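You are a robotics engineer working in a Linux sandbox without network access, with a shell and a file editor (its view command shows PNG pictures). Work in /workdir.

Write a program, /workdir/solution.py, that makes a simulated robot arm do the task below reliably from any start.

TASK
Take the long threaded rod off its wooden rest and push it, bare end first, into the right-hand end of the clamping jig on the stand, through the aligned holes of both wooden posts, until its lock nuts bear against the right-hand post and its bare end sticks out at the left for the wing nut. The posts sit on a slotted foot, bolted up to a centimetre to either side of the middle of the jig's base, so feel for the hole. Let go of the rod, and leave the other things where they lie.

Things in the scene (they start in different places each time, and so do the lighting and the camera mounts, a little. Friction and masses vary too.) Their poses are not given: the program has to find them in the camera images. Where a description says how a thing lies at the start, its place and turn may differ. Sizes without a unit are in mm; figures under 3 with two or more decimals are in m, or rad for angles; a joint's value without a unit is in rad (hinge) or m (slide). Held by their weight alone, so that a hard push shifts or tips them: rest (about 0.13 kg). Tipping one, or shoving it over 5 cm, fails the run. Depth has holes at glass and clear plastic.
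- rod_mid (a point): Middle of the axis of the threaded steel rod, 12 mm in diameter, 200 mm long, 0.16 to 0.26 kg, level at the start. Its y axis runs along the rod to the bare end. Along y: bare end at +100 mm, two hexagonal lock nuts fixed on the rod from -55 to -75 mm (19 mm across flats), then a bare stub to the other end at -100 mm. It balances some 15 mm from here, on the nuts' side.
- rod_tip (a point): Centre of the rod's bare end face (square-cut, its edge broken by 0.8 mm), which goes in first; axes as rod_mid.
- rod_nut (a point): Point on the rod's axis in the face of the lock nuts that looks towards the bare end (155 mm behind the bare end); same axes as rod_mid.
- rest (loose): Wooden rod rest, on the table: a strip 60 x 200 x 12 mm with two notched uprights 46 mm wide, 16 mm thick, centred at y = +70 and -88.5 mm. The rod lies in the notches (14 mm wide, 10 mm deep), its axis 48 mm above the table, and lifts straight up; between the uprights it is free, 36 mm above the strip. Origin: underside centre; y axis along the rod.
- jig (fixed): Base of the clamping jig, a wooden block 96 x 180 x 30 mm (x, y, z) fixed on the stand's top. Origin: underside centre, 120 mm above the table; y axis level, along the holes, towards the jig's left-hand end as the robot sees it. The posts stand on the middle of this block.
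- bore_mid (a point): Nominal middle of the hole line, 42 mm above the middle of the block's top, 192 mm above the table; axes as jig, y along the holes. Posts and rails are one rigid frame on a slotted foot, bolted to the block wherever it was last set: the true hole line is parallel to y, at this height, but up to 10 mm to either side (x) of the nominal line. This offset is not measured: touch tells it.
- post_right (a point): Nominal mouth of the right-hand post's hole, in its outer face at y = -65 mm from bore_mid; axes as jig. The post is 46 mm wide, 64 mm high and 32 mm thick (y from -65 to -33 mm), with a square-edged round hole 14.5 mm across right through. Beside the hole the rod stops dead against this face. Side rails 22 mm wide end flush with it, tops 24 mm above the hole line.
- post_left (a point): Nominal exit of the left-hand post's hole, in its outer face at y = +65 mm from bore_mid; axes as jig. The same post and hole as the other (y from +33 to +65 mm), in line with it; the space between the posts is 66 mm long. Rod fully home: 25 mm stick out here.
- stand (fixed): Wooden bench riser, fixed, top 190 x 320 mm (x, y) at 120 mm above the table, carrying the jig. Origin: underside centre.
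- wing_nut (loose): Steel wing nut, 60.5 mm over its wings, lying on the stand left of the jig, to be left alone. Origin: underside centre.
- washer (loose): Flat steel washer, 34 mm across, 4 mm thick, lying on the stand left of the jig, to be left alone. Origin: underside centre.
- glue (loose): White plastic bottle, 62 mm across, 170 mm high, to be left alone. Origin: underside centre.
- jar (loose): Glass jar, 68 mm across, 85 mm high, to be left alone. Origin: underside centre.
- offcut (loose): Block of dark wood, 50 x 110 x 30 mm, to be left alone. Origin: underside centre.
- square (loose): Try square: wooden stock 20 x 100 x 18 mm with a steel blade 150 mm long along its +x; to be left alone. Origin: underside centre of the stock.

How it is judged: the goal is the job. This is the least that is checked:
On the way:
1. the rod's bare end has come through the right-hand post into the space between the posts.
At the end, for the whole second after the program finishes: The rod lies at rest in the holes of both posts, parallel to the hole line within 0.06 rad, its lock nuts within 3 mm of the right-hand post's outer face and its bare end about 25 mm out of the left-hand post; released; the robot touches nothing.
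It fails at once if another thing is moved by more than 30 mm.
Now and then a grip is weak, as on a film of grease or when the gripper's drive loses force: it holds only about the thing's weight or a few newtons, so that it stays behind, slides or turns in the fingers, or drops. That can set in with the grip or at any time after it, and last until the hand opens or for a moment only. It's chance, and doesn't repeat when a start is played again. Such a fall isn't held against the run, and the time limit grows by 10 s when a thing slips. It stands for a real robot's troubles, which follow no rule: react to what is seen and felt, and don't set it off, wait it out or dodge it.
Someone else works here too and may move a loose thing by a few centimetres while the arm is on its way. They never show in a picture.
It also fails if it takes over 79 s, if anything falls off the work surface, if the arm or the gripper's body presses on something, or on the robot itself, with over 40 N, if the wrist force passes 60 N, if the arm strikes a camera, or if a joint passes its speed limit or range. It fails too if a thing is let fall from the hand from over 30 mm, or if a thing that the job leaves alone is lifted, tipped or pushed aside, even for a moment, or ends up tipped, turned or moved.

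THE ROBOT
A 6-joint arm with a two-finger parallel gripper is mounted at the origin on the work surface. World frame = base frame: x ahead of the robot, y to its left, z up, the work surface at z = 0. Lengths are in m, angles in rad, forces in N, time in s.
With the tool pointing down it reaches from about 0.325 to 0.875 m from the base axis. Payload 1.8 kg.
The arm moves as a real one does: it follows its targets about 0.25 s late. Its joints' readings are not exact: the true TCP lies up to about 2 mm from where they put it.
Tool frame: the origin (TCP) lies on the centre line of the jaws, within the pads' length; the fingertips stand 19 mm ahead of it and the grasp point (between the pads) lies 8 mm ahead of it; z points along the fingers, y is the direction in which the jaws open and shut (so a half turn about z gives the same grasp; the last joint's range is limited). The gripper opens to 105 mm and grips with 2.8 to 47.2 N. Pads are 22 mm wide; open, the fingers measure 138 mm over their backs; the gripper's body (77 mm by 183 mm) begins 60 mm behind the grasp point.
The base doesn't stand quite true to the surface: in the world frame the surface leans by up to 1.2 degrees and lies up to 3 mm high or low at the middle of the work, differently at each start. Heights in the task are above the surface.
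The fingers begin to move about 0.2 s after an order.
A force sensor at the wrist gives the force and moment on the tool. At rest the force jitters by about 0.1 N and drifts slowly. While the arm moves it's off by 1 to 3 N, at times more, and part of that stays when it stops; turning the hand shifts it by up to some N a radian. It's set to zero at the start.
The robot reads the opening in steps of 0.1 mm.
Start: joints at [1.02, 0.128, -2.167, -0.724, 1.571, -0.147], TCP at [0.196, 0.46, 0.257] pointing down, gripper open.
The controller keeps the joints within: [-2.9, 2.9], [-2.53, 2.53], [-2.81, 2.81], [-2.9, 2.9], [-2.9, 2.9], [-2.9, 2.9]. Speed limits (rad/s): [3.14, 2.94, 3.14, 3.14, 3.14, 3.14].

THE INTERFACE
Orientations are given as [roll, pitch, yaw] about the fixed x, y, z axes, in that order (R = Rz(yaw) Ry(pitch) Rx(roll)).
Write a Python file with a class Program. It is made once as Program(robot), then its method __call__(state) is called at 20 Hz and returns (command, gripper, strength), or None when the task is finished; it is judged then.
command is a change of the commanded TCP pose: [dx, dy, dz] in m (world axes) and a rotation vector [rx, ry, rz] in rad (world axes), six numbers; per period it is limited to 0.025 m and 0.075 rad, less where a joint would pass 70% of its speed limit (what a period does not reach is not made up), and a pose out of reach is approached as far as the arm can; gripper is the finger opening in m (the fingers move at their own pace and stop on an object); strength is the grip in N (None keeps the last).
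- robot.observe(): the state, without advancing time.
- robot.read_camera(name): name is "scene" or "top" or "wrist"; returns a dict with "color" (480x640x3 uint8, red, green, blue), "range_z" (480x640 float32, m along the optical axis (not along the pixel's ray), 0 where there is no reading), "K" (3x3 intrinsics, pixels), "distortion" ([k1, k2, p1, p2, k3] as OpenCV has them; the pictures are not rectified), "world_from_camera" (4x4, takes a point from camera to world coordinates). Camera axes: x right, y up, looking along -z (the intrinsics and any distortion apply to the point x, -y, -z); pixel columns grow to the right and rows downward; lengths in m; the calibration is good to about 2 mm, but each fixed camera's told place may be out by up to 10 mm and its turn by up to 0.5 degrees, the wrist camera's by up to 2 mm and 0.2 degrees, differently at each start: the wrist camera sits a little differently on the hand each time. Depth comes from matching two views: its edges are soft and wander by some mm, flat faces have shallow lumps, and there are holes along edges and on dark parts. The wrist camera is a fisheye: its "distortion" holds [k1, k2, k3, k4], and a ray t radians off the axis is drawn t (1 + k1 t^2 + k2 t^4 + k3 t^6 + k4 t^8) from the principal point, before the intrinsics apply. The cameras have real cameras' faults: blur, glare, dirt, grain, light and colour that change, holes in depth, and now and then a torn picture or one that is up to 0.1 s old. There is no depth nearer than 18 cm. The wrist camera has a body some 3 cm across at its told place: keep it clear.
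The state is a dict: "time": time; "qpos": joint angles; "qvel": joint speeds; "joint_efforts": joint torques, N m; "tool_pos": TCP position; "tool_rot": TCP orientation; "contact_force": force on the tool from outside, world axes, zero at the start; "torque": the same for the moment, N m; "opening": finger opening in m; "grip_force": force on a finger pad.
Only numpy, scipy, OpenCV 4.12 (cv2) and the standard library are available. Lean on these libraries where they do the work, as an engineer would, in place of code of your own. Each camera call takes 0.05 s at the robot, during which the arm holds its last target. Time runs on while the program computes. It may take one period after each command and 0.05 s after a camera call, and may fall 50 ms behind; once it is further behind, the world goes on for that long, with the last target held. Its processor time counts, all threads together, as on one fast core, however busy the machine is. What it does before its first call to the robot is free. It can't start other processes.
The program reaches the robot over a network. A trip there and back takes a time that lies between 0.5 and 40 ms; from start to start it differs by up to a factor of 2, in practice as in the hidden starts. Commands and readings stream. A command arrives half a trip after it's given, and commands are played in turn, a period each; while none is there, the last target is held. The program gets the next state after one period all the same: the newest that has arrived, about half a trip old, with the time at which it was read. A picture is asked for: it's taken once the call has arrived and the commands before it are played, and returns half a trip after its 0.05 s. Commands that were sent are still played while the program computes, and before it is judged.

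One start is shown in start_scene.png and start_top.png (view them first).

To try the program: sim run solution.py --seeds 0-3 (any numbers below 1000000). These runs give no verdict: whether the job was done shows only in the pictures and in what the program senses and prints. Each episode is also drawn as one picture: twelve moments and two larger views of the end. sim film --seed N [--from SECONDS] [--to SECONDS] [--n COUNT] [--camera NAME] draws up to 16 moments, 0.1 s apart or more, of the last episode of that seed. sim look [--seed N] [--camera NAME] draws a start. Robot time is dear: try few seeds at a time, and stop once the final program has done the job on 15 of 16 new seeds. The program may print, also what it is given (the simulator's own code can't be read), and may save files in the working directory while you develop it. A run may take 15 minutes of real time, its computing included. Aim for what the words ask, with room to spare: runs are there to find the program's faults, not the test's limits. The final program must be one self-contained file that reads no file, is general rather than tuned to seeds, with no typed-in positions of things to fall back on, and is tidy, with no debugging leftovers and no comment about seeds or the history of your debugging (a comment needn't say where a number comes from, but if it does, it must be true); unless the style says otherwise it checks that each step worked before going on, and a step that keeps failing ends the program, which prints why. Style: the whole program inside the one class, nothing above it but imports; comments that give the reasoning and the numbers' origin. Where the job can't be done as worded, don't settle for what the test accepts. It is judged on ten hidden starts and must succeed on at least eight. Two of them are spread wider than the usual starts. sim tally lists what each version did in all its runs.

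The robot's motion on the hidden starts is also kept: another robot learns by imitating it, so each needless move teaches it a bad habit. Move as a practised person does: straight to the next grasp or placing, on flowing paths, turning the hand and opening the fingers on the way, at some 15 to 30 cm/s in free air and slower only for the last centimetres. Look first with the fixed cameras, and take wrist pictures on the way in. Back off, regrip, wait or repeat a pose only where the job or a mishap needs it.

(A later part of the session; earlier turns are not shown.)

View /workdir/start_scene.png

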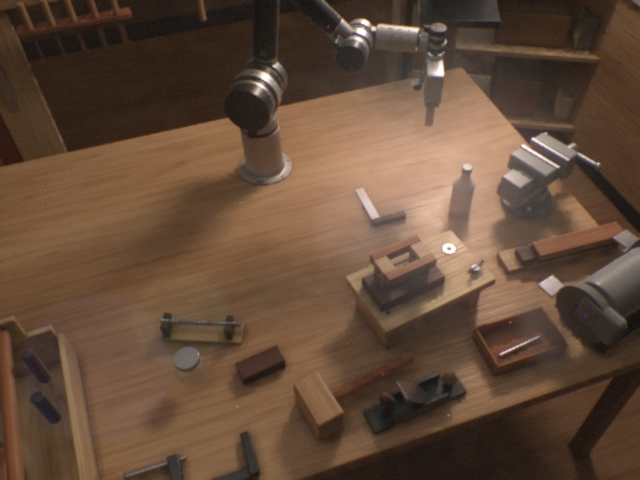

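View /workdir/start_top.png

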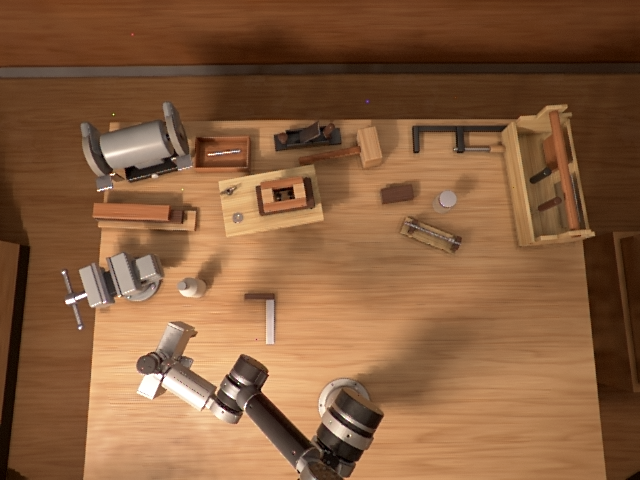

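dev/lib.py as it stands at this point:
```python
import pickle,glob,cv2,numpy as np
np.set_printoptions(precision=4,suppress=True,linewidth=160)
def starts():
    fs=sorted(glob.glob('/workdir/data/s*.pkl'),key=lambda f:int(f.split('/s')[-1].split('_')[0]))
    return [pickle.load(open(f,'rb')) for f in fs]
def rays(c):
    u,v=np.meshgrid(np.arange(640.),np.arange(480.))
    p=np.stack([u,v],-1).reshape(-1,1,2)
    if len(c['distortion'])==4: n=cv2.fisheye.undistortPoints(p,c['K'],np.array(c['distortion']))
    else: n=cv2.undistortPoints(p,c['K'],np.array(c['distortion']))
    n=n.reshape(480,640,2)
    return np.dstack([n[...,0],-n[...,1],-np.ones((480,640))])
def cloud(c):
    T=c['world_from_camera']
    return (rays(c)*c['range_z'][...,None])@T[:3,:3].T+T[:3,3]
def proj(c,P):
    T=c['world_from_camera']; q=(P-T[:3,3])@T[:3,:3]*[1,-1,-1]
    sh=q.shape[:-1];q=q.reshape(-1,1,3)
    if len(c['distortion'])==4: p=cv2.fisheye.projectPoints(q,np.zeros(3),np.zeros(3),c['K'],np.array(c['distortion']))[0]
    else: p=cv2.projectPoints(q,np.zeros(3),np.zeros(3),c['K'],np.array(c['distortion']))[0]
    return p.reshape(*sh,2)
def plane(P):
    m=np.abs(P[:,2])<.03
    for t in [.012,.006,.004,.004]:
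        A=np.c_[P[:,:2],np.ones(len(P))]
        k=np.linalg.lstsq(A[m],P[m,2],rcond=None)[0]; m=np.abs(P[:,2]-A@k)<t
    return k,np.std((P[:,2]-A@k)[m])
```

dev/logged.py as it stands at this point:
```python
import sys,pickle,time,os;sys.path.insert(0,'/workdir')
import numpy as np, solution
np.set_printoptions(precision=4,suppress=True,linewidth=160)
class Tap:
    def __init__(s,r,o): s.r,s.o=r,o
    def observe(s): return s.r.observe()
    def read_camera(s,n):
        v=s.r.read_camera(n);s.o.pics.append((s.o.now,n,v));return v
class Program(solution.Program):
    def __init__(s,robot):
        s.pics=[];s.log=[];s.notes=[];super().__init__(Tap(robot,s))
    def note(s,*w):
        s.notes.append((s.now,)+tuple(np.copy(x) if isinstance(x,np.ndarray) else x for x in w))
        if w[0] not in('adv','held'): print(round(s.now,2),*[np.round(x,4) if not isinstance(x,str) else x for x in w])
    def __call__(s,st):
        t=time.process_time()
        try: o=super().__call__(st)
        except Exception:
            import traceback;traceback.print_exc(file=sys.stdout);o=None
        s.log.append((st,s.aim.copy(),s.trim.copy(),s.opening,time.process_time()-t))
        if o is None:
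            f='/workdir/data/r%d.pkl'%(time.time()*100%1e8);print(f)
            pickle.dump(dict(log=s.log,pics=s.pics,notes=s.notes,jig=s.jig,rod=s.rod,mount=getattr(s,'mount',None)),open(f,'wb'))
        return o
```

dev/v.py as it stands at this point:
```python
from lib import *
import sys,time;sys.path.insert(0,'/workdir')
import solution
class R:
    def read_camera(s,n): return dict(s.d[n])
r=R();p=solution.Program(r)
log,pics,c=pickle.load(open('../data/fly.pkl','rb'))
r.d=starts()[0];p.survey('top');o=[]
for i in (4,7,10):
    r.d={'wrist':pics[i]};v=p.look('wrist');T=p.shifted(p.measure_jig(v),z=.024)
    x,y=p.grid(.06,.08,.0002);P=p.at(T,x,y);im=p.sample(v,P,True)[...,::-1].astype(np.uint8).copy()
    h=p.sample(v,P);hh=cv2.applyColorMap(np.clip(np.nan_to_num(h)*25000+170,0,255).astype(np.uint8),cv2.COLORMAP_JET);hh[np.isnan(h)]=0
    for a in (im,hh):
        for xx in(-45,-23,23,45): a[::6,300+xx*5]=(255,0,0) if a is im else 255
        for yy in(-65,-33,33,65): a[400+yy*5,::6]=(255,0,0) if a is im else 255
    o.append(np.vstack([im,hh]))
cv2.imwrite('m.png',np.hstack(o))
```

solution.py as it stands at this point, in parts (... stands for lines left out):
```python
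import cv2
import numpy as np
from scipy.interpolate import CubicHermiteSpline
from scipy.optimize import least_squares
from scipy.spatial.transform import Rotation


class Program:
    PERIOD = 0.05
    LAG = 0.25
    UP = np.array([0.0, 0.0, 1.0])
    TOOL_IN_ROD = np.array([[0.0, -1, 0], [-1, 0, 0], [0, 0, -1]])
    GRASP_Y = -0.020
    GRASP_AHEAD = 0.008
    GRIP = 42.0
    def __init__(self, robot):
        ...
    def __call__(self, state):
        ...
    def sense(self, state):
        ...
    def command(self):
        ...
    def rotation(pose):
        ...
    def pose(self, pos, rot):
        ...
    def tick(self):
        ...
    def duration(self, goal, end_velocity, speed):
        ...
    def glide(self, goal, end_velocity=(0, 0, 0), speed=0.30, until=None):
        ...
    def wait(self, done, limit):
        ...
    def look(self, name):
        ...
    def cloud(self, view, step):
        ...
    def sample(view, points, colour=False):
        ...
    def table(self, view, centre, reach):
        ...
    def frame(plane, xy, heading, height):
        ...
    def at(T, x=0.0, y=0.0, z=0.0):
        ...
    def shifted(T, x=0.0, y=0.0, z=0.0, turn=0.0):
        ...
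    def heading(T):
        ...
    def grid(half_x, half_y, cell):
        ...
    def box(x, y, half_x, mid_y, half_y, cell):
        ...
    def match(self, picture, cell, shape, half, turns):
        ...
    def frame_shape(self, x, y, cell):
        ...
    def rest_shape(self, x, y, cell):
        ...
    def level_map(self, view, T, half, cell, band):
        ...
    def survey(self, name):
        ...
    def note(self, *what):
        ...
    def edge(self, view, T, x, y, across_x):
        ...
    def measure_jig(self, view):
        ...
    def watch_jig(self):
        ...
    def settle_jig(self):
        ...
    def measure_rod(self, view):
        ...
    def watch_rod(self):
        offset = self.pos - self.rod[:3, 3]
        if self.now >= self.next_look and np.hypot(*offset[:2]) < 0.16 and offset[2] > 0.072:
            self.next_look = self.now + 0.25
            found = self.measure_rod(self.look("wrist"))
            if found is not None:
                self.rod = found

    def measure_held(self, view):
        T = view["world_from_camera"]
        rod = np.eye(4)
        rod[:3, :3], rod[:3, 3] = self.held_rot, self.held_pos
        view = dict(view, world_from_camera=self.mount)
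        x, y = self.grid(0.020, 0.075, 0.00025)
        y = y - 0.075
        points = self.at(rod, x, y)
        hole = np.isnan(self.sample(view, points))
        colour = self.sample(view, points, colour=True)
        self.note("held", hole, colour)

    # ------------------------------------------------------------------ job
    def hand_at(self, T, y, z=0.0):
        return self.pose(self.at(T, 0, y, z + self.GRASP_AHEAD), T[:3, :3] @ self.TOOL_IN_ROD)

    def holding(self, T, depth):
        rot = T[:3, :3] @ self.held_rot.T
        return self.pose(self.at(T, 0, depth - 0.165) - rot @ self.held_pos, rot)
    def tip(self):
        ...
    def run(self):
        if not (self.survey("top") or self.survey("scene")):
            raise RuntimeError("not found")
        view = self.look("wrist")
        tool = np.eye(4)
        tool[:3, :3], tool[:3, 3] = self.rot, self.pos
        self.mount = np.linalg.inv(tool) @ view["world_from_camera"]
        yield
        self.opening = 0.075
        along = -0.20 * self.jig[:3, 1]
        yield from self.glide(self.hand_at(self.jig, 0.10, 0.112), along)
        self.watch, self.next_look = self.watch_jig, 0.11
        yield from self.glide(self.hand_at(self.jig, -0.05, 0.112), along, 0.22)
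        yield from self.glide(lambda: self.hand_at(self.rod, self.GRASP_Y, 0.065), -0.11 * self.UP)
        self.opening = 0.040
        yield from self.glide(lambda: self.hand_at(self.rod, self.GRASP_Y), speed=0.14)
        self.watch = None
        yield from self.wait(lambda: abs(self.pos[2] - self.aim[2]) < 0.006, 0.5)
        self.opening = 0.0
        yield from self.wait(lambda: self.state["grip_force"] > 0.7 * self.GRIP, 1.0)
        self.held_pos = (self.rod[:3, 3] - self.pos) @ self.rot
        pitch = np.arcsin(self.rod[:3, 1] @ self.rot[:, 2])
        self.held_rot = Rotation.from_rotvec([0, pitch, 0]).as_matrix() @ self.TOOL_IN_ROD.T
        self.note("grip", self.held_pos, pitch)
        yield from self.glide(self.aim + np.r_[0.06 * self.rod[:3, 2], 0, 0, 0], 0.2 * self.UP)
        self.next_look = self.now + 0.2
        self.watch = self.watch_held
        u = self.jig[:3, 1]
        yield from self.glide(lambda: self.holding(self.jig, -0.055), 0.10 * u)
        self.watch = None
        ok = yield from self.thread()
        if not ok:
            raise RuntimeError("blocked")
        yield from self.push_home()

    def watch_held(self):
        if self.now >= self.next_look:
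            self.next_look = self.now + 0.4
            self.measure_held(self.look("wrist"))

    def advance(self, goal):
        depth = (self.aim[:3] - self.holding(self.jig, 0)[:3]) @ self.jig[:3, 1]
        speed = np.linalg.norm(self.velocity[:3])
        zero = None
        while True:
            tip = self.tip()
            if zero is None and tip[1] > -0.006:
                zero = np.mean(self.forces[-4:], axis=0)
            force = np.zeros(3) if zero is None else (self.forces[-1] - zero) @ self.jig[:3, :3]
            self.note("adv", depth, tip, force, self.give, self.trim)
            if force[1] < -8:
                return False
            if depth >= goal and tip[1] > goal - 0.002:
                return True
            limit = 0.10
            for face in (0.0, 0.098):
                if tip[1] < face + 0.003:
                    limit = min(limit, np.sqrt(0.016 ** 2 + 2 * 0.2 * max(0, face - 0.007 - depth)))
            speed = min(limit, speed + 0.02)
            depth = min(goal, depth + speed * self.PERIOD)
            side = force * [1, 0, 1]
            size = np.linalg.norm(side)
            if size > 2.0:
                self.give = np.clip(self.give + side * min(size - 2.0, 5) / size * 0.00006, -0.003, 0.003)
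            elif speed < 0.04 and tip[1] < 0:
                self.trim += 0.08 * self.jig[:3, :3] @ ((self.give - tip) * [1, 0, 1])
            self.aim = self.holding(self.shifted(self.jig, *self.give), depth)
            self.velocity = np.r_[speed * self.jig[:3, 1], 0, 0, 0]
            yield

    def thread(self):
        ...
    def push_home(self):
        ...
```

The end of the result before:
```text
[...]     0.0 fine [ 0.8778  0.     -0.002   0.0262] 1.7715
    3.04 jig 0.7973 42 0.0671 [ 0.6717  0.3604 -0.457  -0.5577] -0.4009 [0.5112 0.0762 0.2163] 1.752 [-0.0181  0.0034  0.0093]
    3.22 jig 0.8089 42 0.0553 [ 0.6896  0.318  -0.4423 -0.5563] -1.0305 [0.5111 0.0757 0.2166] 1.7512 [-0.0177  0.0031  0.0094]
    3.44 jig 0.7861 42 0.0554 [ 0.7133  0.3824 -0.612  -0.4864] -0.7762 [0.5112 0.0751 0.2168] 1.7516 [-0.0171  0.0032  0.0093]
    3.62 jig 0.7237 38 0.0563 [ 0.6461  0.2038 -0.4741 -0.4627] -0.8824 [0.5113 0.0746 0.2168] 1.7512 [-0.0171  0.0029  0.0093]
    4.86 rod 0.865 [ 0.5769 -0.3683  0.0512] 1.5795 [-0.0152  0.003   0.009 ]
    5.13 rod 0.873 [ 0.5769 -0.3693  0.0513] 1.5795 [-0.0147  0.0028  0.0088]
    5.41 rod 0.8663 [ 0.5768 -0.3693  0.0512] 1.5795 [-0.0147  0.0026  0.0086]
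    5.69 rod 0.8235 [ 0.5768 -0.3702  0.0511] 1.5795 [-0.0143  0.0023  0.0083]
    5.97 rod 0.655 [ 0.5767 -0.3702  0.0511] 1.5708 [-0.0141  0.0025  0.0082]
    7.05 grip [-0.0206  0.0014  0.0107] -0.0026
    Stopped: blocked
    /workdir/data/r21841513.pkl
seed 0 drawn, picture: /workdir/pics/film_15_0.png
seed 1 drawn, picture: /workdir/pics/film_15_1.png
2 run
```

```bash
cd /workdir/dev; sed -i 's/np.round(x,4) if not isinstance(x,str)/np.round(np.asarray(x,float),4) if not isinstance(x,str)/' logged.py; cat > adv.py <<'E'
from lib import *
import sys
o=[]
for f in sys.argv[1:]:
    d=pickle.load(open(f,'rb'));print(f)
    for n in d['notes']:
        if n[1]=='adv': print(round(n[0],2),round(n[2]*1000,1),(n[3]*1000).round(1),n[4].round(1),(n[5]*1000).round(1),(n[6]*1000).round(1))
    row=[np.hstack([n[3][...,::-1].astype(np.uint8),np.dstack([n[2]*np.uint8(255)]*3)]) for n in d['notes'] if n[1]=='held'][:4]
    for r in row: r[::8,[56,104,217,265]]=(0,0,255);r[[200,300,380],::8]=(0,0,255)
    o.append(np.hstack(row))
w=min(x.shape[1] for x in o)
cv2.imwrite('m.png',np.vstack([x[:,:w] for x in o]))
E
python3 adv.py ../data/r21842160.pkl ../data/r21841513.pkl
```

View /workdir/dev/m.png

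View /workdir/pics/film_15_0.png

```text
../data/r21842160.pkl
8.99 -55.0 [  14.9 -105.3    2.5] [0. 0. 0.] [0. 0. 0.] [0. 0. 0.]
9.04 -50.0 [ 12.3 -96.7   2.9] [0. 0. 0.] [0. 0. 0.] [0. 0. 0.]
9.09 -45.0 [  9.7 -87.8   2.9] [0. 0. 0.] [0. 0. 0.] [0. 0. 0.]
9.14 -40.0 [  7.6 -79.4   3. ] [0. 0. 0.] [0. 0. 0.] [0. 0. 0.]
9.19 -35.0 [  6.1 -71.8   3.2] [0. 0. 0.] [0. 0. 0.] [0. 0. 0.]
9.24 -30.0 [  5.3 -64.9   3.5] [0. 0. 0.] [0. 0. 0.] [0. 0. 0.]
9.29 -25.1 [  4.5 -58.1   3.2] [0. 0. 0.] [0. 0. 0.] [0. 0. 0.]
9.34 -20.8 [  3.5 -51.3   2.7] [0. 0. 0.] [0. 0. 0.] [0. 0. 0.]
9.39 -17.0 [  2.6 -44.8   2. ] [0. 0. 0.] [0. 0. 0.] [0. 0. 0.]
9.44 -13.7 [  2.  -38.6   1.5] [0. 0. 0.] [0. 0. 0.] [0. 0. 0.]
9.49 -11.0 [  1.5 -32.8   1.2] [0. 0. 0.] [0. 0. 0.] [0. 0. 0.]
9.54 -8.9 [  1.1 -27.6   1. ] [0. 0. 0.] [0. 0. 0.] [0. 0. 0.]
9.59 -7.3 [  0.9 -22.9   1. ] [0. 0. 0.] [0. 0. 0.] [-0.1  0.  -0.1]
9.64 -6.3 [  0.7 -18.8   0.9] [0. 0. 0.] [0. 0. 0.] [-0.2  0.  -0.2]
9.69 -5.5 [  0.5 -15.3   0.9] [0. 0. 0.] [0. 0. 0.] [-0.2  0.  -0.2]
9.74 -4.7 [  0.4 -12.4   0.9] [0. 0. 0.] [0. 0. 0.] [-0.3  0.  -0.3]
9.79 -3.9 [  0.3 -10.2   0.8] [0. 0. 0.] [0. 0. 0.] [-0.3  0.  -0.4]
9.84 -3.1 [ 0.2 -8.4  0.8] [0. 0. 0.] [0. 0. 0.] [-0.3  0.1 -0.4]
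9.89 -2.3 [ 0.1 -7.   0.7] [0. 0. 0.] [0. 0. 0.] [-0.3  0.1 -0.5]
9.94 -1.5 [ 0.  -5.8  0.6] [ 0.   0.  -0.2] [0. 0. 0.] [-0.3  0.1 -0.6]
9.99 -0.7 [ 0.  -4.8  0.6] [-0.2  0.1 -0.2] [0. 0. 0.] [-0.3  0.1 -0.6]
10.04 0.1 [-0.  -3.9  0.5] [ 0.   0.  -0.2] [0. 0. 0.] [-0.3  0.1 -0.7]
10.09 0.9 [-0.  -2.9  0.5] [ 0.3 -0.1  0. ] [0. 0. 0.] [-0.3  0.1 -0.7]
10.14 1.7 [-0.1 -2.1  0.4] [ 0.3  0.2 -0.3] [0. 0. 0.] [-0.3  0.1 -0.7]
10.19 2.5 [-0.1 -1.2  0.4] [0.1 0.2 0.1] [0. 0. 0.] [-0.3  0.1 -0.8]
10.24 3.3 [-0.1 -0.4  0.4] [-0.2 -0.   0.1] [0. 0. 0.] [-0.3  0.1 -0.8]
10.29 4.1 [-0.1  0.4  0.3] [ 0.3 -0.5  0. ] [0. 0. 0.] [-0.3  0.1 -0.8]
10.34 4.9 [-0.1  1.2  0.3] [ 0.2 -0.4 -0.2] [0. 0. 0.] [-0.3  0.1 -0.8]
10.39 5.7 [-0.1  2.1  0.3] [ 0.2 -0.1 -0.2] [0. 0. 0.] [-0.3  0.1 -0.8]
10.44 6.5 [-0.1  2.8  0.3] [0.  0.2 0. ] [0. 0. 0.] [-0.3  0.1 -0.8]
10.49 7.3 [-0.1  3.7  0.3] [ 0.3 -0.4 -0.1] [0. 0. 0.] [-0.3  0.1 -0.8]
10.54 9.1 [-0.1  4.5  0.2] [ 0.5 -0.3  0.1] [0. 0. 0.] [-0.3  0.1 -0.8]
10.59 11.9 [-0.1  5.3  0.3] [ 0.3 -0.1  0.1] [0. 0. 0.] [-0.3  0.1 -0.8]
10.64 15.7 [-0.1  6.2  0.2] [ 0.4 -0.9 -0. ] [0. 0. 0.] [-0.3  0.1 -0.8]
10.69 20.5 [-0.   7.3  0.2] [ 0.7 -0.6  0.4] [0. 0. 0.] [-0.3  0.1 -0.8]
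10.74 25.5 [0.  8.8 0.2] [ 0.5 -0.9  0.2] [0. 0. 0.] [-0.3  0.1 -0.8]
10.79 30.5 [ 0.  11.1  0.2] [-0.5 -1.4  0.2] [0. 0. 0.] [-0.3  0.1 -0.8]
10.84 35.5 [ 0.  14.1  0.1] [ 0.1 -1.  -0.6] [0. 0. 0.] [-0.3  0.1 -0.8]
10.89 40.5 [-0.  17.7  0.1] [ 0.7 -0.8 -0. ] [0. 0. 0.] [-0.3  0.1 -0.8]
10.94 45.5 [-0.2 21.9 -0. ] [ 0.6 -0.8 -0.4] [0. 0. 0.] [-0.3  0.1 -0.8]
10.99 50.5 [-0.4 26.4 -0.1] [ 0.2 -0.5 -0.3] [0. 0. 0.] [-0.3  0.1 -0.8]
11.04 55.5 [-0.6 31.1 -0.2] [ 0.8 -0.7  0.4] [0. 0. 0.] [-0.3  0.1 -0.8]
11.09 60.5 [-0.9 36.  -0.2] [ 0.9 -1.2  0.1] [0. 0. 0.] [-0.3  0.1 -0.8]
11.14 65.5 [-1.1 40.9 -0.3] [ 0.4 -0.6  0.7] [0. 0. 0.] [-0.3  0.1 -0.8]
11.19 70.5 [-1.5 45.8 -0.3] [ 1.2 -0.3  0.5] [0. 0. 0.] [-0.3  0.1 -0.8]
11.24 75.1 [-1.8 50.7 -0.4] [ 2.9 -0.5  1.4] [0. 0. 0.] [-0.3  0.1 -0.8]
11.29 79.1 [-1.9 55.6 -0.2] [ 2.9 -1.5  0.8] [0.1 0.  0. ] [-0.3  0.1 -0.8]
11.34 82.7 [-1.6 60.5  0.5] [ 1.8 -0.6 -0.3] [0.1 0.  0. ] [-0.3  0.1 -0.8]
11.39 85.7 [-1.2 65.4  1.3] [ 0.8 -0.4 -0.6] [0.1 0.  0. ] [-0.3  0.1 -0.8]
11.44 88.1 [-0.8 70.   1.8] [ 0.6 -0.9 -1.4] [0.1 0.  0. ] [-0.3  0.1 -0.8]
11.49 90.0 [-0.4 74.4  2.1] [ 0.2  0.2 -1.5] [0.1 0.  0. ] [-0.3  0.1 -0.8]
11.54 91.3 [-0.  78.3  2. ] [ 0.4 -0.5 -0.6] [0.1 0.  0. ] [-0.3  0.1 -0.8]
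11.59 92.1 [ 0.3 81.7  1.7] [-0.   0.2  0.3] [0.1 0.  0. ] [-0.3  0.1 -0.8]
11.64 92.9 [ 0.1 84.6  1.2] [ 0.3 -0.4  0.8] [0.1 0.  0. ] [-0.3  0.1 -0.8]
11.69 93.7 [-0.  87.   0.7] [ 0.1 -0.6  0.4] [0.1 0.  0. ] [-0.3  0.1 -0.8]
11.74 94.5 [-0.1 88.9  0.4] [ 0.6 -0.8 -0. ] [0.1 0.  0. ] [-0.3  0.1 -0.8]
11.79 95.3 [-0.  90.4  0.3] [ 0.2 -0.3 -0.1] [0.1 0.  0. ] [-0.3  0.1 -0.8]
11.84 96.1 [ 0.  91.6  0.3] [ 0.1 -0.4 -0. ] [0.1 0.  0. ] [-0.3  0.1 -0.8]
11.89 96.9 [ 0.  92.7  0.2] [ 0.6 -0.6 -0.3] [0.1 0.  0. ] [-0.3  0.1 -0.8]
11.94 97.7 [ 0.1 93.6  0.2] [ 0.7 -0.1 -0.1] [0.1 0.  0. ] [-0.3  0.1 -0.8]
11.99 98.5 [ 0.1 94.5  0.2] [ 0.4 -0.2 -0.1] [0.1 0.  0. ] [-0.3  0.1 -0.8]
12.04 99.3 [ 0.1 95.4  0.2] [ 0.2 -0.4 -0.2] [0.1 0.  0. ] [-0.3  0.1 -0.8]
12.09 100.1 [ 0.1 96.2  0.2] [ 0.5 -0.1 -0.1] [0.1 0.  0. ] [-0.3  0.1 -0.8]
12.14 100.9 [ 0.1 97.   0.1] [ 0.4 -0.3 -0.2] [0.1 0.  0. ] [-0.3  0.1 -0.8]
12.19 101.7 [ 0.1 97.9  0.1] [ 0.3 -0.4 -0.1] [0.1 0.  0. ] [-0.3  0.1 -0.8]
12.24 102.5 [ 0.1 98.7  0.1] [ 0.2  0.  -0.2] [0.1 0.  0. ] [-0.3  0.1 -0.8]
12.29 103.3 [ 0.1 99.5  0.1] [ 0.1 -0.1 -0.2] [0.1 0.  0. ] [-0.3  0.1 -0.8]
12.34 104.1 [  0.1 100.3   0.1] [0.2 0.1 0. ] [0.1 0.  0. ] [-0.3  0.1 -0.8]
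12.39 104.9 [  0.  101.2   0.1] [-0.1 -0.  -0.2] [0.1 0.  0. ] [-0.3  0.1 -0.8]
12.44 106.0 [  0.  102.    0.1] [-0.2  0.   0.1] [0.1 0.  0. ] [-0.3  0.1 -0.8]
12.49 106.0 [  0.  102.8   0. ] [0.1 0.2 0. ] [0.1 0.  0. ] [-0.3  0.1 -0.8]
12.54 106.0 [  0.  103.6   0.1] [0.3 0.1 0.1] [0.1 0.  0. ] [-0.3  0.1 -0.8]
12.59 106.0 [  0.  104.4   0.1] [ 0.1  0.1 -0.1] [0.1 0.  0. ] [-0.3  0.1 -0.8]
../data/r21841513.pkl
8.74 -55.0 [  -1.5 -102.4   -1.6] [0. 0. 0.] [0. 0. 0.] [0. 0. 0.]
8.79 -50.0 [ -1.1 -94.1  -0.6] [0. 0. 0.] [0. 0. 0.] [0. 0. 0.]
8.84 -45.0 [ -0.7 -86.   -0.3] [0. 0. 0.] [0. 0. 0.] [0. 0. 0.]
8.89 -40.0 [ -0.6 -77.4  -0.4] [0. 0. 0.] [0. 0. 0.] [0. 0. 0.]
8.94 -35.0 [ -0.5 -69.   -0.5] [0. 0. 0.] [0. 0. 0.] [0. 0. 0.]
8.99 -30.0 [ -0.4 -61.4  -0.3] [0. 0. 0.] [0. 0. 0.] [0. 0. 0.]
9.04 -25.1 [ -0.2 -54.6  -0.1] [0. 0. 0.] [0. 0. 0.] [0. 0. 0.]
9.09 -20.8 [  0.  -48.4   0.2] [0. 0. 0.] [0. 0. 0.] [0. 0. 0.]
9.14 -17.0 [  0.1 -42.7   0.4] [0. 0. 0.] [0. 0. 0.] [0. 0. 0.]
9.19 -13.7 [  0.2 -37.1   0.5] [0. 0. 0.] [0. 0. 0.] [0. 0. 0.]
9.24 -11.0 [  0.3 -31.9   0.6] [0. 0. 0.] [0. 0. 0.] [0. 0. 0.]
9.29 -8.9 [  0.3 -27.2   0.6] [0. 0. 0.] [0. 0. 0.] [0. 0. 0.]
9.34 -7.3 [  0.3 -22.8   0.7] [0. 0. 0.] [0. 0. 0.] [-0.  -0.  -0.1]
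9.39 -6.3 [  0.3 -19.    0.8] [0. 0. 0.] [0. 0. 0.] [-0.  -0.  -0.1]
9.44 -5.5 [  0.3 -15.6   0.8] [0. 0. 0.] [0. 0. 0.] [-0.1 -0.  -0.2]
9.49 -4.7 [  0.3 -12.8   0.9] [0. 0. 0.] [0. 0. 0.] [-0.1 -0.  -0.2]
9.54 -3.9 [  0.3 -10.5   0.9] [0. 0. 0.] [0. 0. 0.] [-0.1 -0.  -0.3]
9.59 -3.1 [ 0.3 -8.8  0.8] [0. 0. 0.] [0. 0. 0.] [-0.2 -0.  -0.4]
9.64 -2.3 [ 0.3 -7.3  0.8] [0. 0. 0.] [0. 0. 0.] [-0.2 -0.  -0.4]
9.69 -1.5 [ 0.2 -6.1  0.6] [0. 0. 0.] [0. 0. 0.] [-0.2 -0.  -0.5]
9.74 -0.7 [ 0.2 -5.1  0.6] [ 0.1 -0.1  0.2] [0. 0. 0.] [-0.2 -0.  -0.6]
9.79 0.1 [ 0.2 -4.1  0.5] [-0.3 -0.4  0.3] [0. 0. 0.] [-0.2 -0.  -0.6]
9.84 0.9 [ 0.2 -3.2  0.4] [-0.2 -0.3  0.1] [0. 0. 0.] [-0.3 -0.  -0.6]
9.89 1.7 [ 0.2 -2.4  0.4] [-0.1 -0.3 -0.2] [0. 0. 0.] [-0.3 -0.  -0.7]
9.94 2.5 [ 0.1 -1.5  0.3] [-0.2 -0.1 -0.4] [0. 0. 0.] [-0.3 -0.  -0.7]
9.99 3.3 [ 0.1 -0.9  0.3] [-0.6 -3.9 -0.7] [0. 0. 0.] [-0.3 -0.1 -0.7]
10.04 4.1 [ 0.3 -0.6  0.5] [-0.4 -7.6 -0.1] [0. 0. 0.] [-0.3 -0.1 -0.8]
10.09 4.9 [ 0.5 -0.4  0.7] [-0.7 -9.9 -0.3] [0. 0. 0.] [-0.3 -0.1 -0.8]
```

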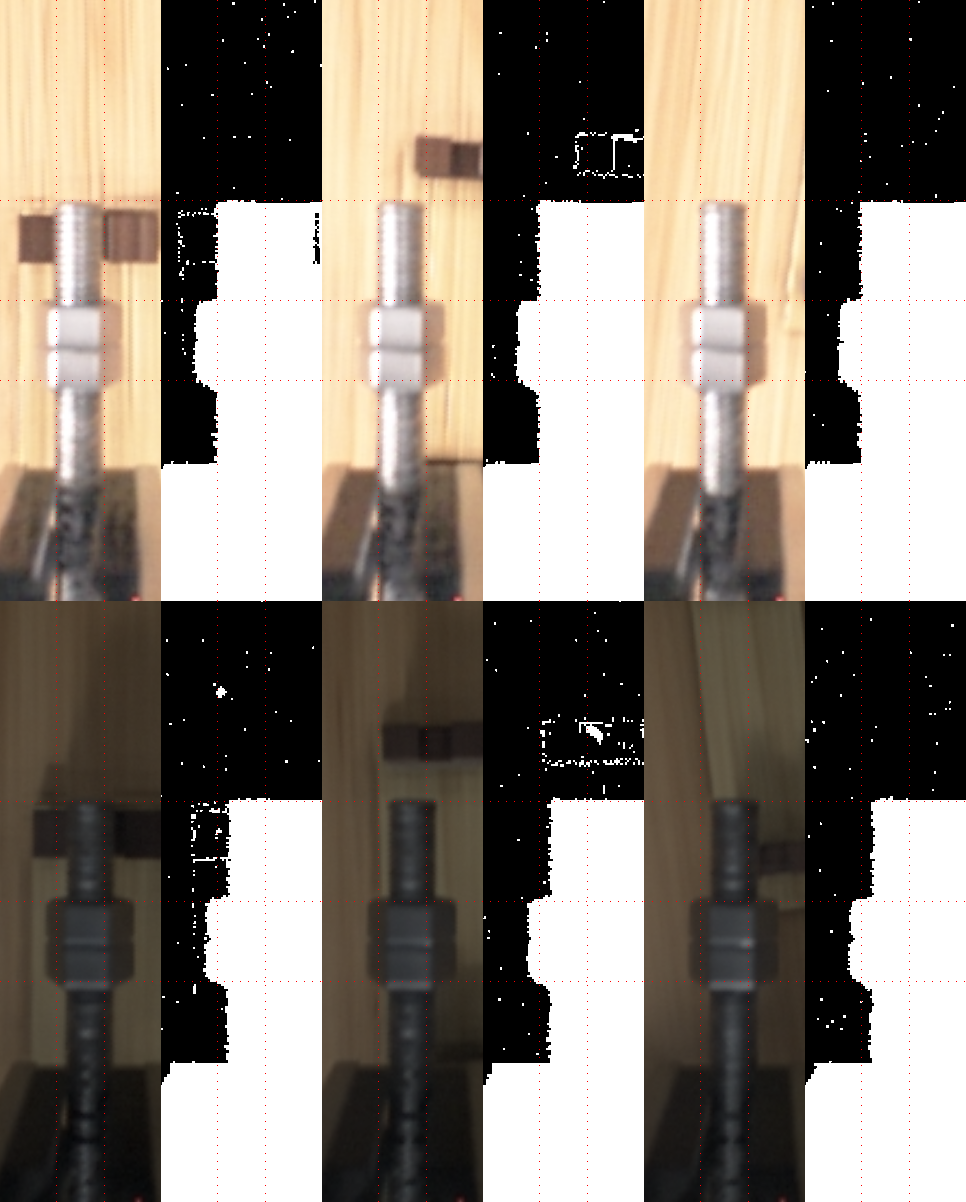

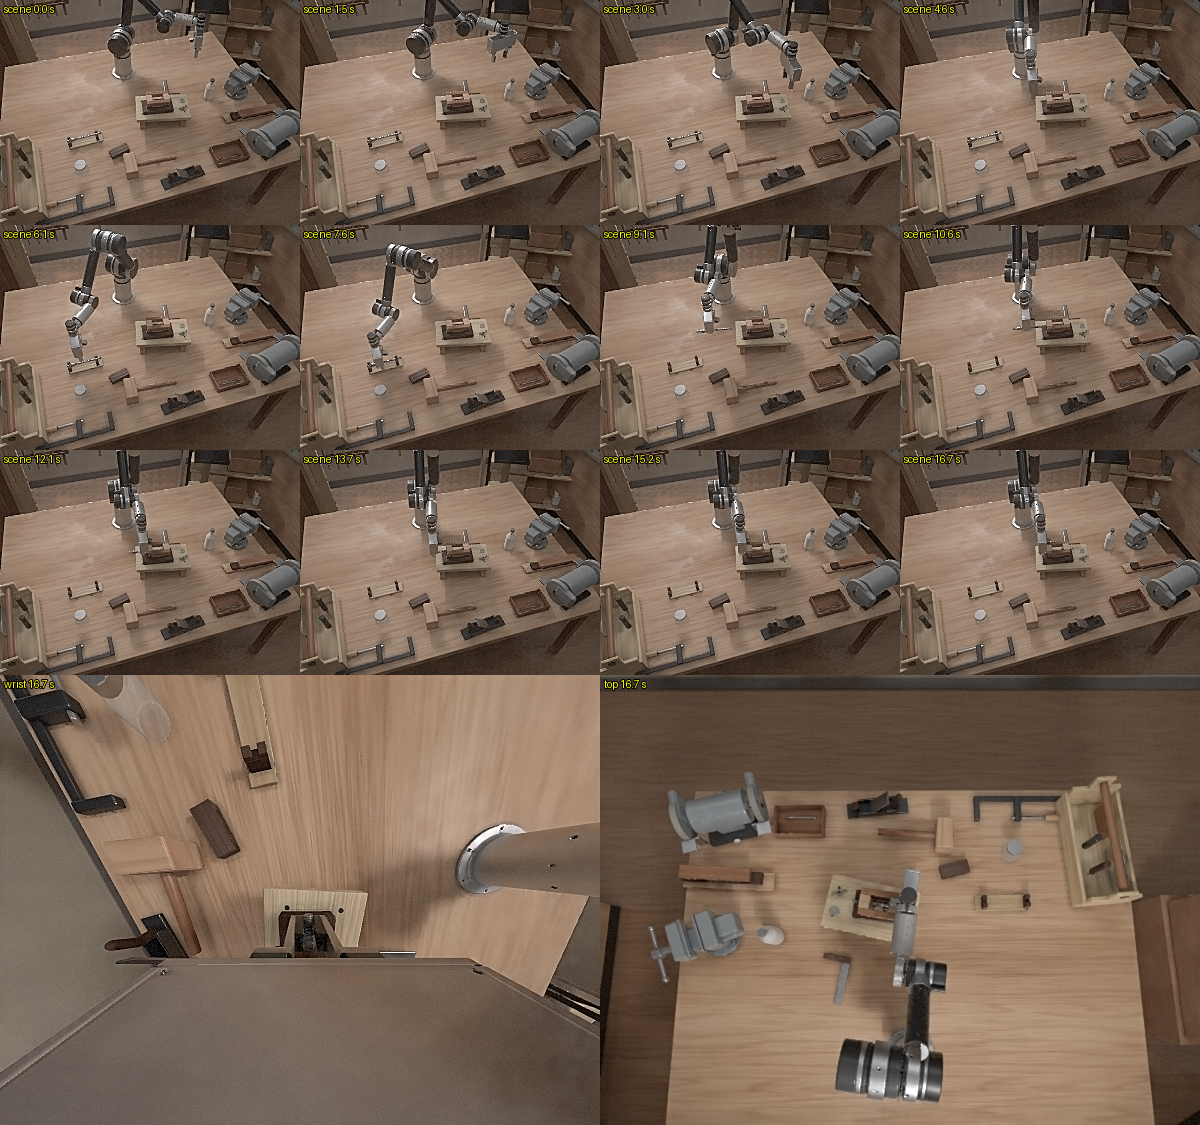

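```bash
cd /workdir/dev; cat > v.py <<'E'
from lib import *
import sys
o=[]
for f in ['../data/r21842160.pkl','../data/r21841513.pkl']:
    d=pickle.load(open(f,'rb'));tg=[n for n in d['notes'] if n[1]=='grip'][0];print(tg,d['mount'])
    row=[]
    for t,n,v in d['pics']:
        if t>tg[0]:
            z=v['range_z'];im=cv2.applyColorMap((z*1000%256).astype(np.uint8),cv2.COLORMAP_JET);im[z==0]=0
            row.append(cv2.resize(im[120:300,210:380],None,fx=3,fy=3,interpolation=0))
            for rows in [range(150,185),range(228,262)]:
                W=[]
                for r in rows:
                    h=np.convolve(z[r]==0,np.ones(3),'same')>1.5
                    a=b=325
                    while h[a] and a>1:a-=1
                    while h[b] and b<638:b+=1
                    zb=np.median(z[r,a-4:a+1][z[r,a-4:a+1]>0])
                    W.append((a,b,zb))
                W=np.median(W,axis=0);print(round(t,2),W,W[1]-W[0],1/W[2],end='  |  ')
            print()
    o.append(np.hstack(row[:3]))
cv2.imwrite('m.png',np.vstack(o))
E
python3 v.py
```

View /workdir/dev/m.png

```text
(7.2833, 'grip', array([-0.0198,  0.0007,  0.0098]), np.float64(-0.0008526806837877975)) [[ 0.0006  0.9627  0.2706  0.0744]
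 [ 1.     -0.0004 -0.0007 -0.0095]
 [-0.0006  0.2706 -0.9627 -0.1343]
 [ 0.      0.      0.      1.    ]]
7.93 [300.     346.       0.2296] 46.0 4.3556766474209265  |  7.93 [285.     345.       0.2535] 60.0 3.9447778187225464  |  
8.35 [270.     346.       0.2963] 76.0 3.3749877540838997  |  8.35 [273.     345.5      0.3209] 72.5 3.1167006571282836  |  
8.78 [268.     346.       0.3097] 78.0 3.2288239020345446  |  8.78 [270.     346.       0.3465] 76.0 2.8858639339639853  |  
(7.05, 'grip', array([-0.0206,  0.0014,  0.0107]), np.float64(-0.002585289843841331)) [[ 0.0006  0.9627  0.2706  0.0744]
 [ 1.     -0.0004 -0.0008 -0.0094]
 [-0.0006  0.2706 -0.9627 -0.1344]
 [ 0.      0.      0.      1.    ]]
7.7 [297.     342.       0.1846] 45.0 5.418042346056085  |  7.7 [283.     342.       0.2511] 59.0 3.9822229986498425  |  
8.12 [268.     342.       0.2905] 74.0 3.4427209970855137  |  8.12 [271.     342.       0.3156] 71.0 3.168680834732767  |  
8.56 [264.     342.       0.3146] 78.0 3.178809171685222  |  8.56 [267.5    342.       0.3432] 74.5 2.9138858978344175  |
```

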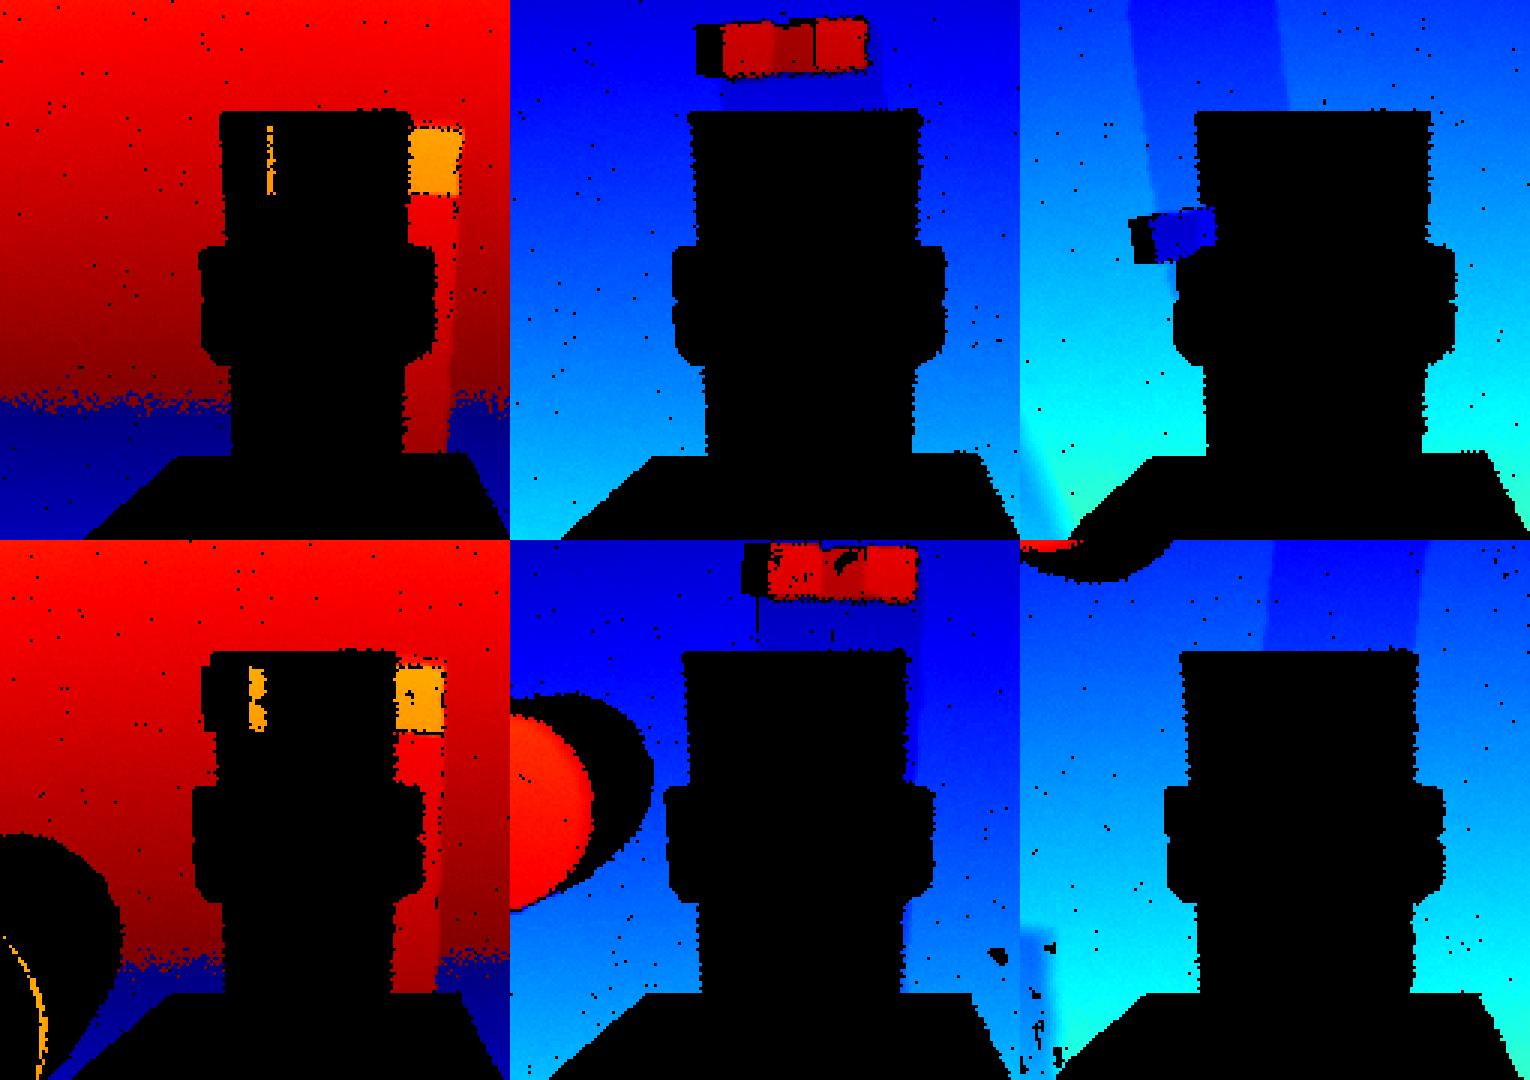

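```bash
cd /workdir; python3 - <<'E'
s=open('solution.py').read()
a=s.index("    def measure_held");b=s.index("    # ------------------------------------------------------------------ job")
s=s[:a]+'''    STEREO = 0.055

    def measure_held(self, view):
        depth, K = view["range_z"], view["K"]
        (column, last), = cv2.fisheye.projectPoints(
            ((np.array([[[0.013, 0, 0.019]]]) - self.mount[:3, 3]) @ self.mount[:3, :3]) * [1, -1, -1],
            np.zeros(3), np.zeros(3), K, view["distortion"])[0][0].round().astype(int)
        blank = cv2.medianBlur((depth[:last] == 0).astype(np.uint8), 3) > 0
        first = last - np.argmin(blank[::-1, column - 15:column - 2].mean(1) > 0.5)
        rows = np.arange(first + 2, last - 2)
        if len(rows) < 25:
            return None
        right = column + np.argmin(blank[rows, column:], axis=1) - 0.5
        left = column - np.argmin(blank[rows, column::-1], axis=1)
        behind = np.max([depth[rows, left - i] for i in (0, 1, 2)], axis=0)
        z = K[0, 0] * (self.STEREO + 0.012) / (right - left - 0.5 + K[0, 0] * self.STEREO / np.maximum(behind, 0.1))

        def rays(u, v):
            flat = cv2.fisheye.undistortPoints(np.c_[u, v][:, None].astype(float), K, view["distortion"])[:, 0]
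            return np.c_[flat[:, 0], -flat[:, 1], -np.ones(len(flat))] @ self.mount[:3, :3].T
        eye = self.mount[:3, 3]
        side = eye + rays(right, rows) * z[:, None]
        slope, height = siegelslopes(side[::2, 2], side[::2, 0])
        for band in (0.004, 0.002):
            bare = np.abs(side[:, 2] - height - slope * side[:, 0]) < band
            if bare.sum() < 20:
                return None
            slope, height = np.polyfit(side[bare, 0], side[bare, 2], 1)
        ray = rays([column], [first - 0.5])[0]
        end = eye + ray * (height + slope * eye[0] - eye[2]) / (ray[2] - slope * ray[0])
        lateral = np.median(side[bare, 1]) - 0.006
        self.note("held", len(rows), bare.sum(), np.degrees(np.arctan(slope)), height * 1000, end * 1000, lateral * 1000, self.held_pos * 1000)
        return lateral

'''+s[b:]
s=s.replace("from scipy.spatial.transform import Rotation\n","from scipy.spatial.transform import Rotation\nfrom scipy.stats import siegelslopes\n")
s=s.replace('''            self.measure_held(self.look("wrist"))
''','''            found = self.measure_held(self.look("wrist"))
            if found is not None:
                self.held_pos[1] = found
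''').replace("limit = 0.10","limit = 0.10 if depth < 0 else 0.075")
s=s.replace('''        tool[:3, :3], tool[:3, 3] = self.rot, self.pos
''','''        self.sense(self.robot.observe())
        tool[:3, :3], tool[:3, 3] = self.rot, self.pos
''')
open('solution.py','w').write(s)
E
sed -i "s/not in('adv','held')/not in('adv','survey','fine')/" dev/logged.py
cat > dev/v.py <<'E'
from lib import *
import sys;sys.path.insert(0,'/workdir')
import solution
p=solution.Program(None);p.note=lambda *w:print(*[np.round(x,2) if not isinstance(x,str) else x for x in w])
for f in ['../data/r21842160.pkl','../data/r21841513.pkl']:
    d=pickle.load(open(f,'rb'));tg=[n for n in d['notes'] if n[1]=='grip'][0];p.mount=d['mount'];p.held_pos=tg[2]
    for t,n,v in d['pics']:
        if t>tg[0]: p.measure_held(v)
log,pics,c=pickle.load(open('../data/fly.pkl','rb'))
for v in pics[20:]: p.measure_held(v)
E
cd dev; python3 v.py
```

```text
held 106 65 0.7 11.73 [79.83 -1.13 12.7 ] 1.37 [-19.79   0.69   9.81]
held 106 46 2.12 10.38 [79.86 -1.1  13.34] 1.15 [-19.79   0.69   9.81]
held 106 64 1.59 10.82 [79.85 -1.12 13.03] 1.36 [-19.79   0.69   9.81]
held 106 59 0.99 12.24 [79.88 -1.07 13.62] -0.95 [-20.59   1.36  10.73]
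held 106 66 0.91 12.86 [79.9  -1.04 14.13] -0.96 [-20.59   1.36  10.73]
held 106 66 1.29 12.3 [79.9  -1.04 14.1 ] -0.98 [-20.59   1.36  10.73]
held 120 34 -44.86 42.02 [ 82.9   -4.15 -40.49] 5.56 [-20.59   1.36  10.73]
held 120 29 -28.58 24.75 [ 84.62  -3.06 -21.35] 3.1 [-20.59   1.36  10.73]
held 120 77 2.02 11.42 [87.86 -1.04 14.52] 0.82 [-20.59   1.36  10.73]
held 120 80 2.23 11.22 [87.87 -1.03 14.64] 0.88 [-20.59   1.36  10.73]
held 120 80 2.17 11.39 [87.88 -1.03 14.73] 0.69 [-20.59   1.36  10.73]
held 120 80 2.1 11.27 [87.85 -1.04 14.49] 0.79 [-20.59   1.36  10.73]
held 120 79 2.3 11.3 [87.88 -1.02 14.83] 0.58 [-20.59   1.36  10.73]
held 121 81 2.49 11.41 [88.5  -1.   15.25] 1.18 [-20.59   1.36  10.73]
held 121 80 2.4 11.54 [88.5  -1.   15.25] 1.18 [-20.59   1.36  10.73]
held 121 80 2.64 11.2 [88.5  -1.   15.28] 1.2 [-20.59   1.36  10.73]
```

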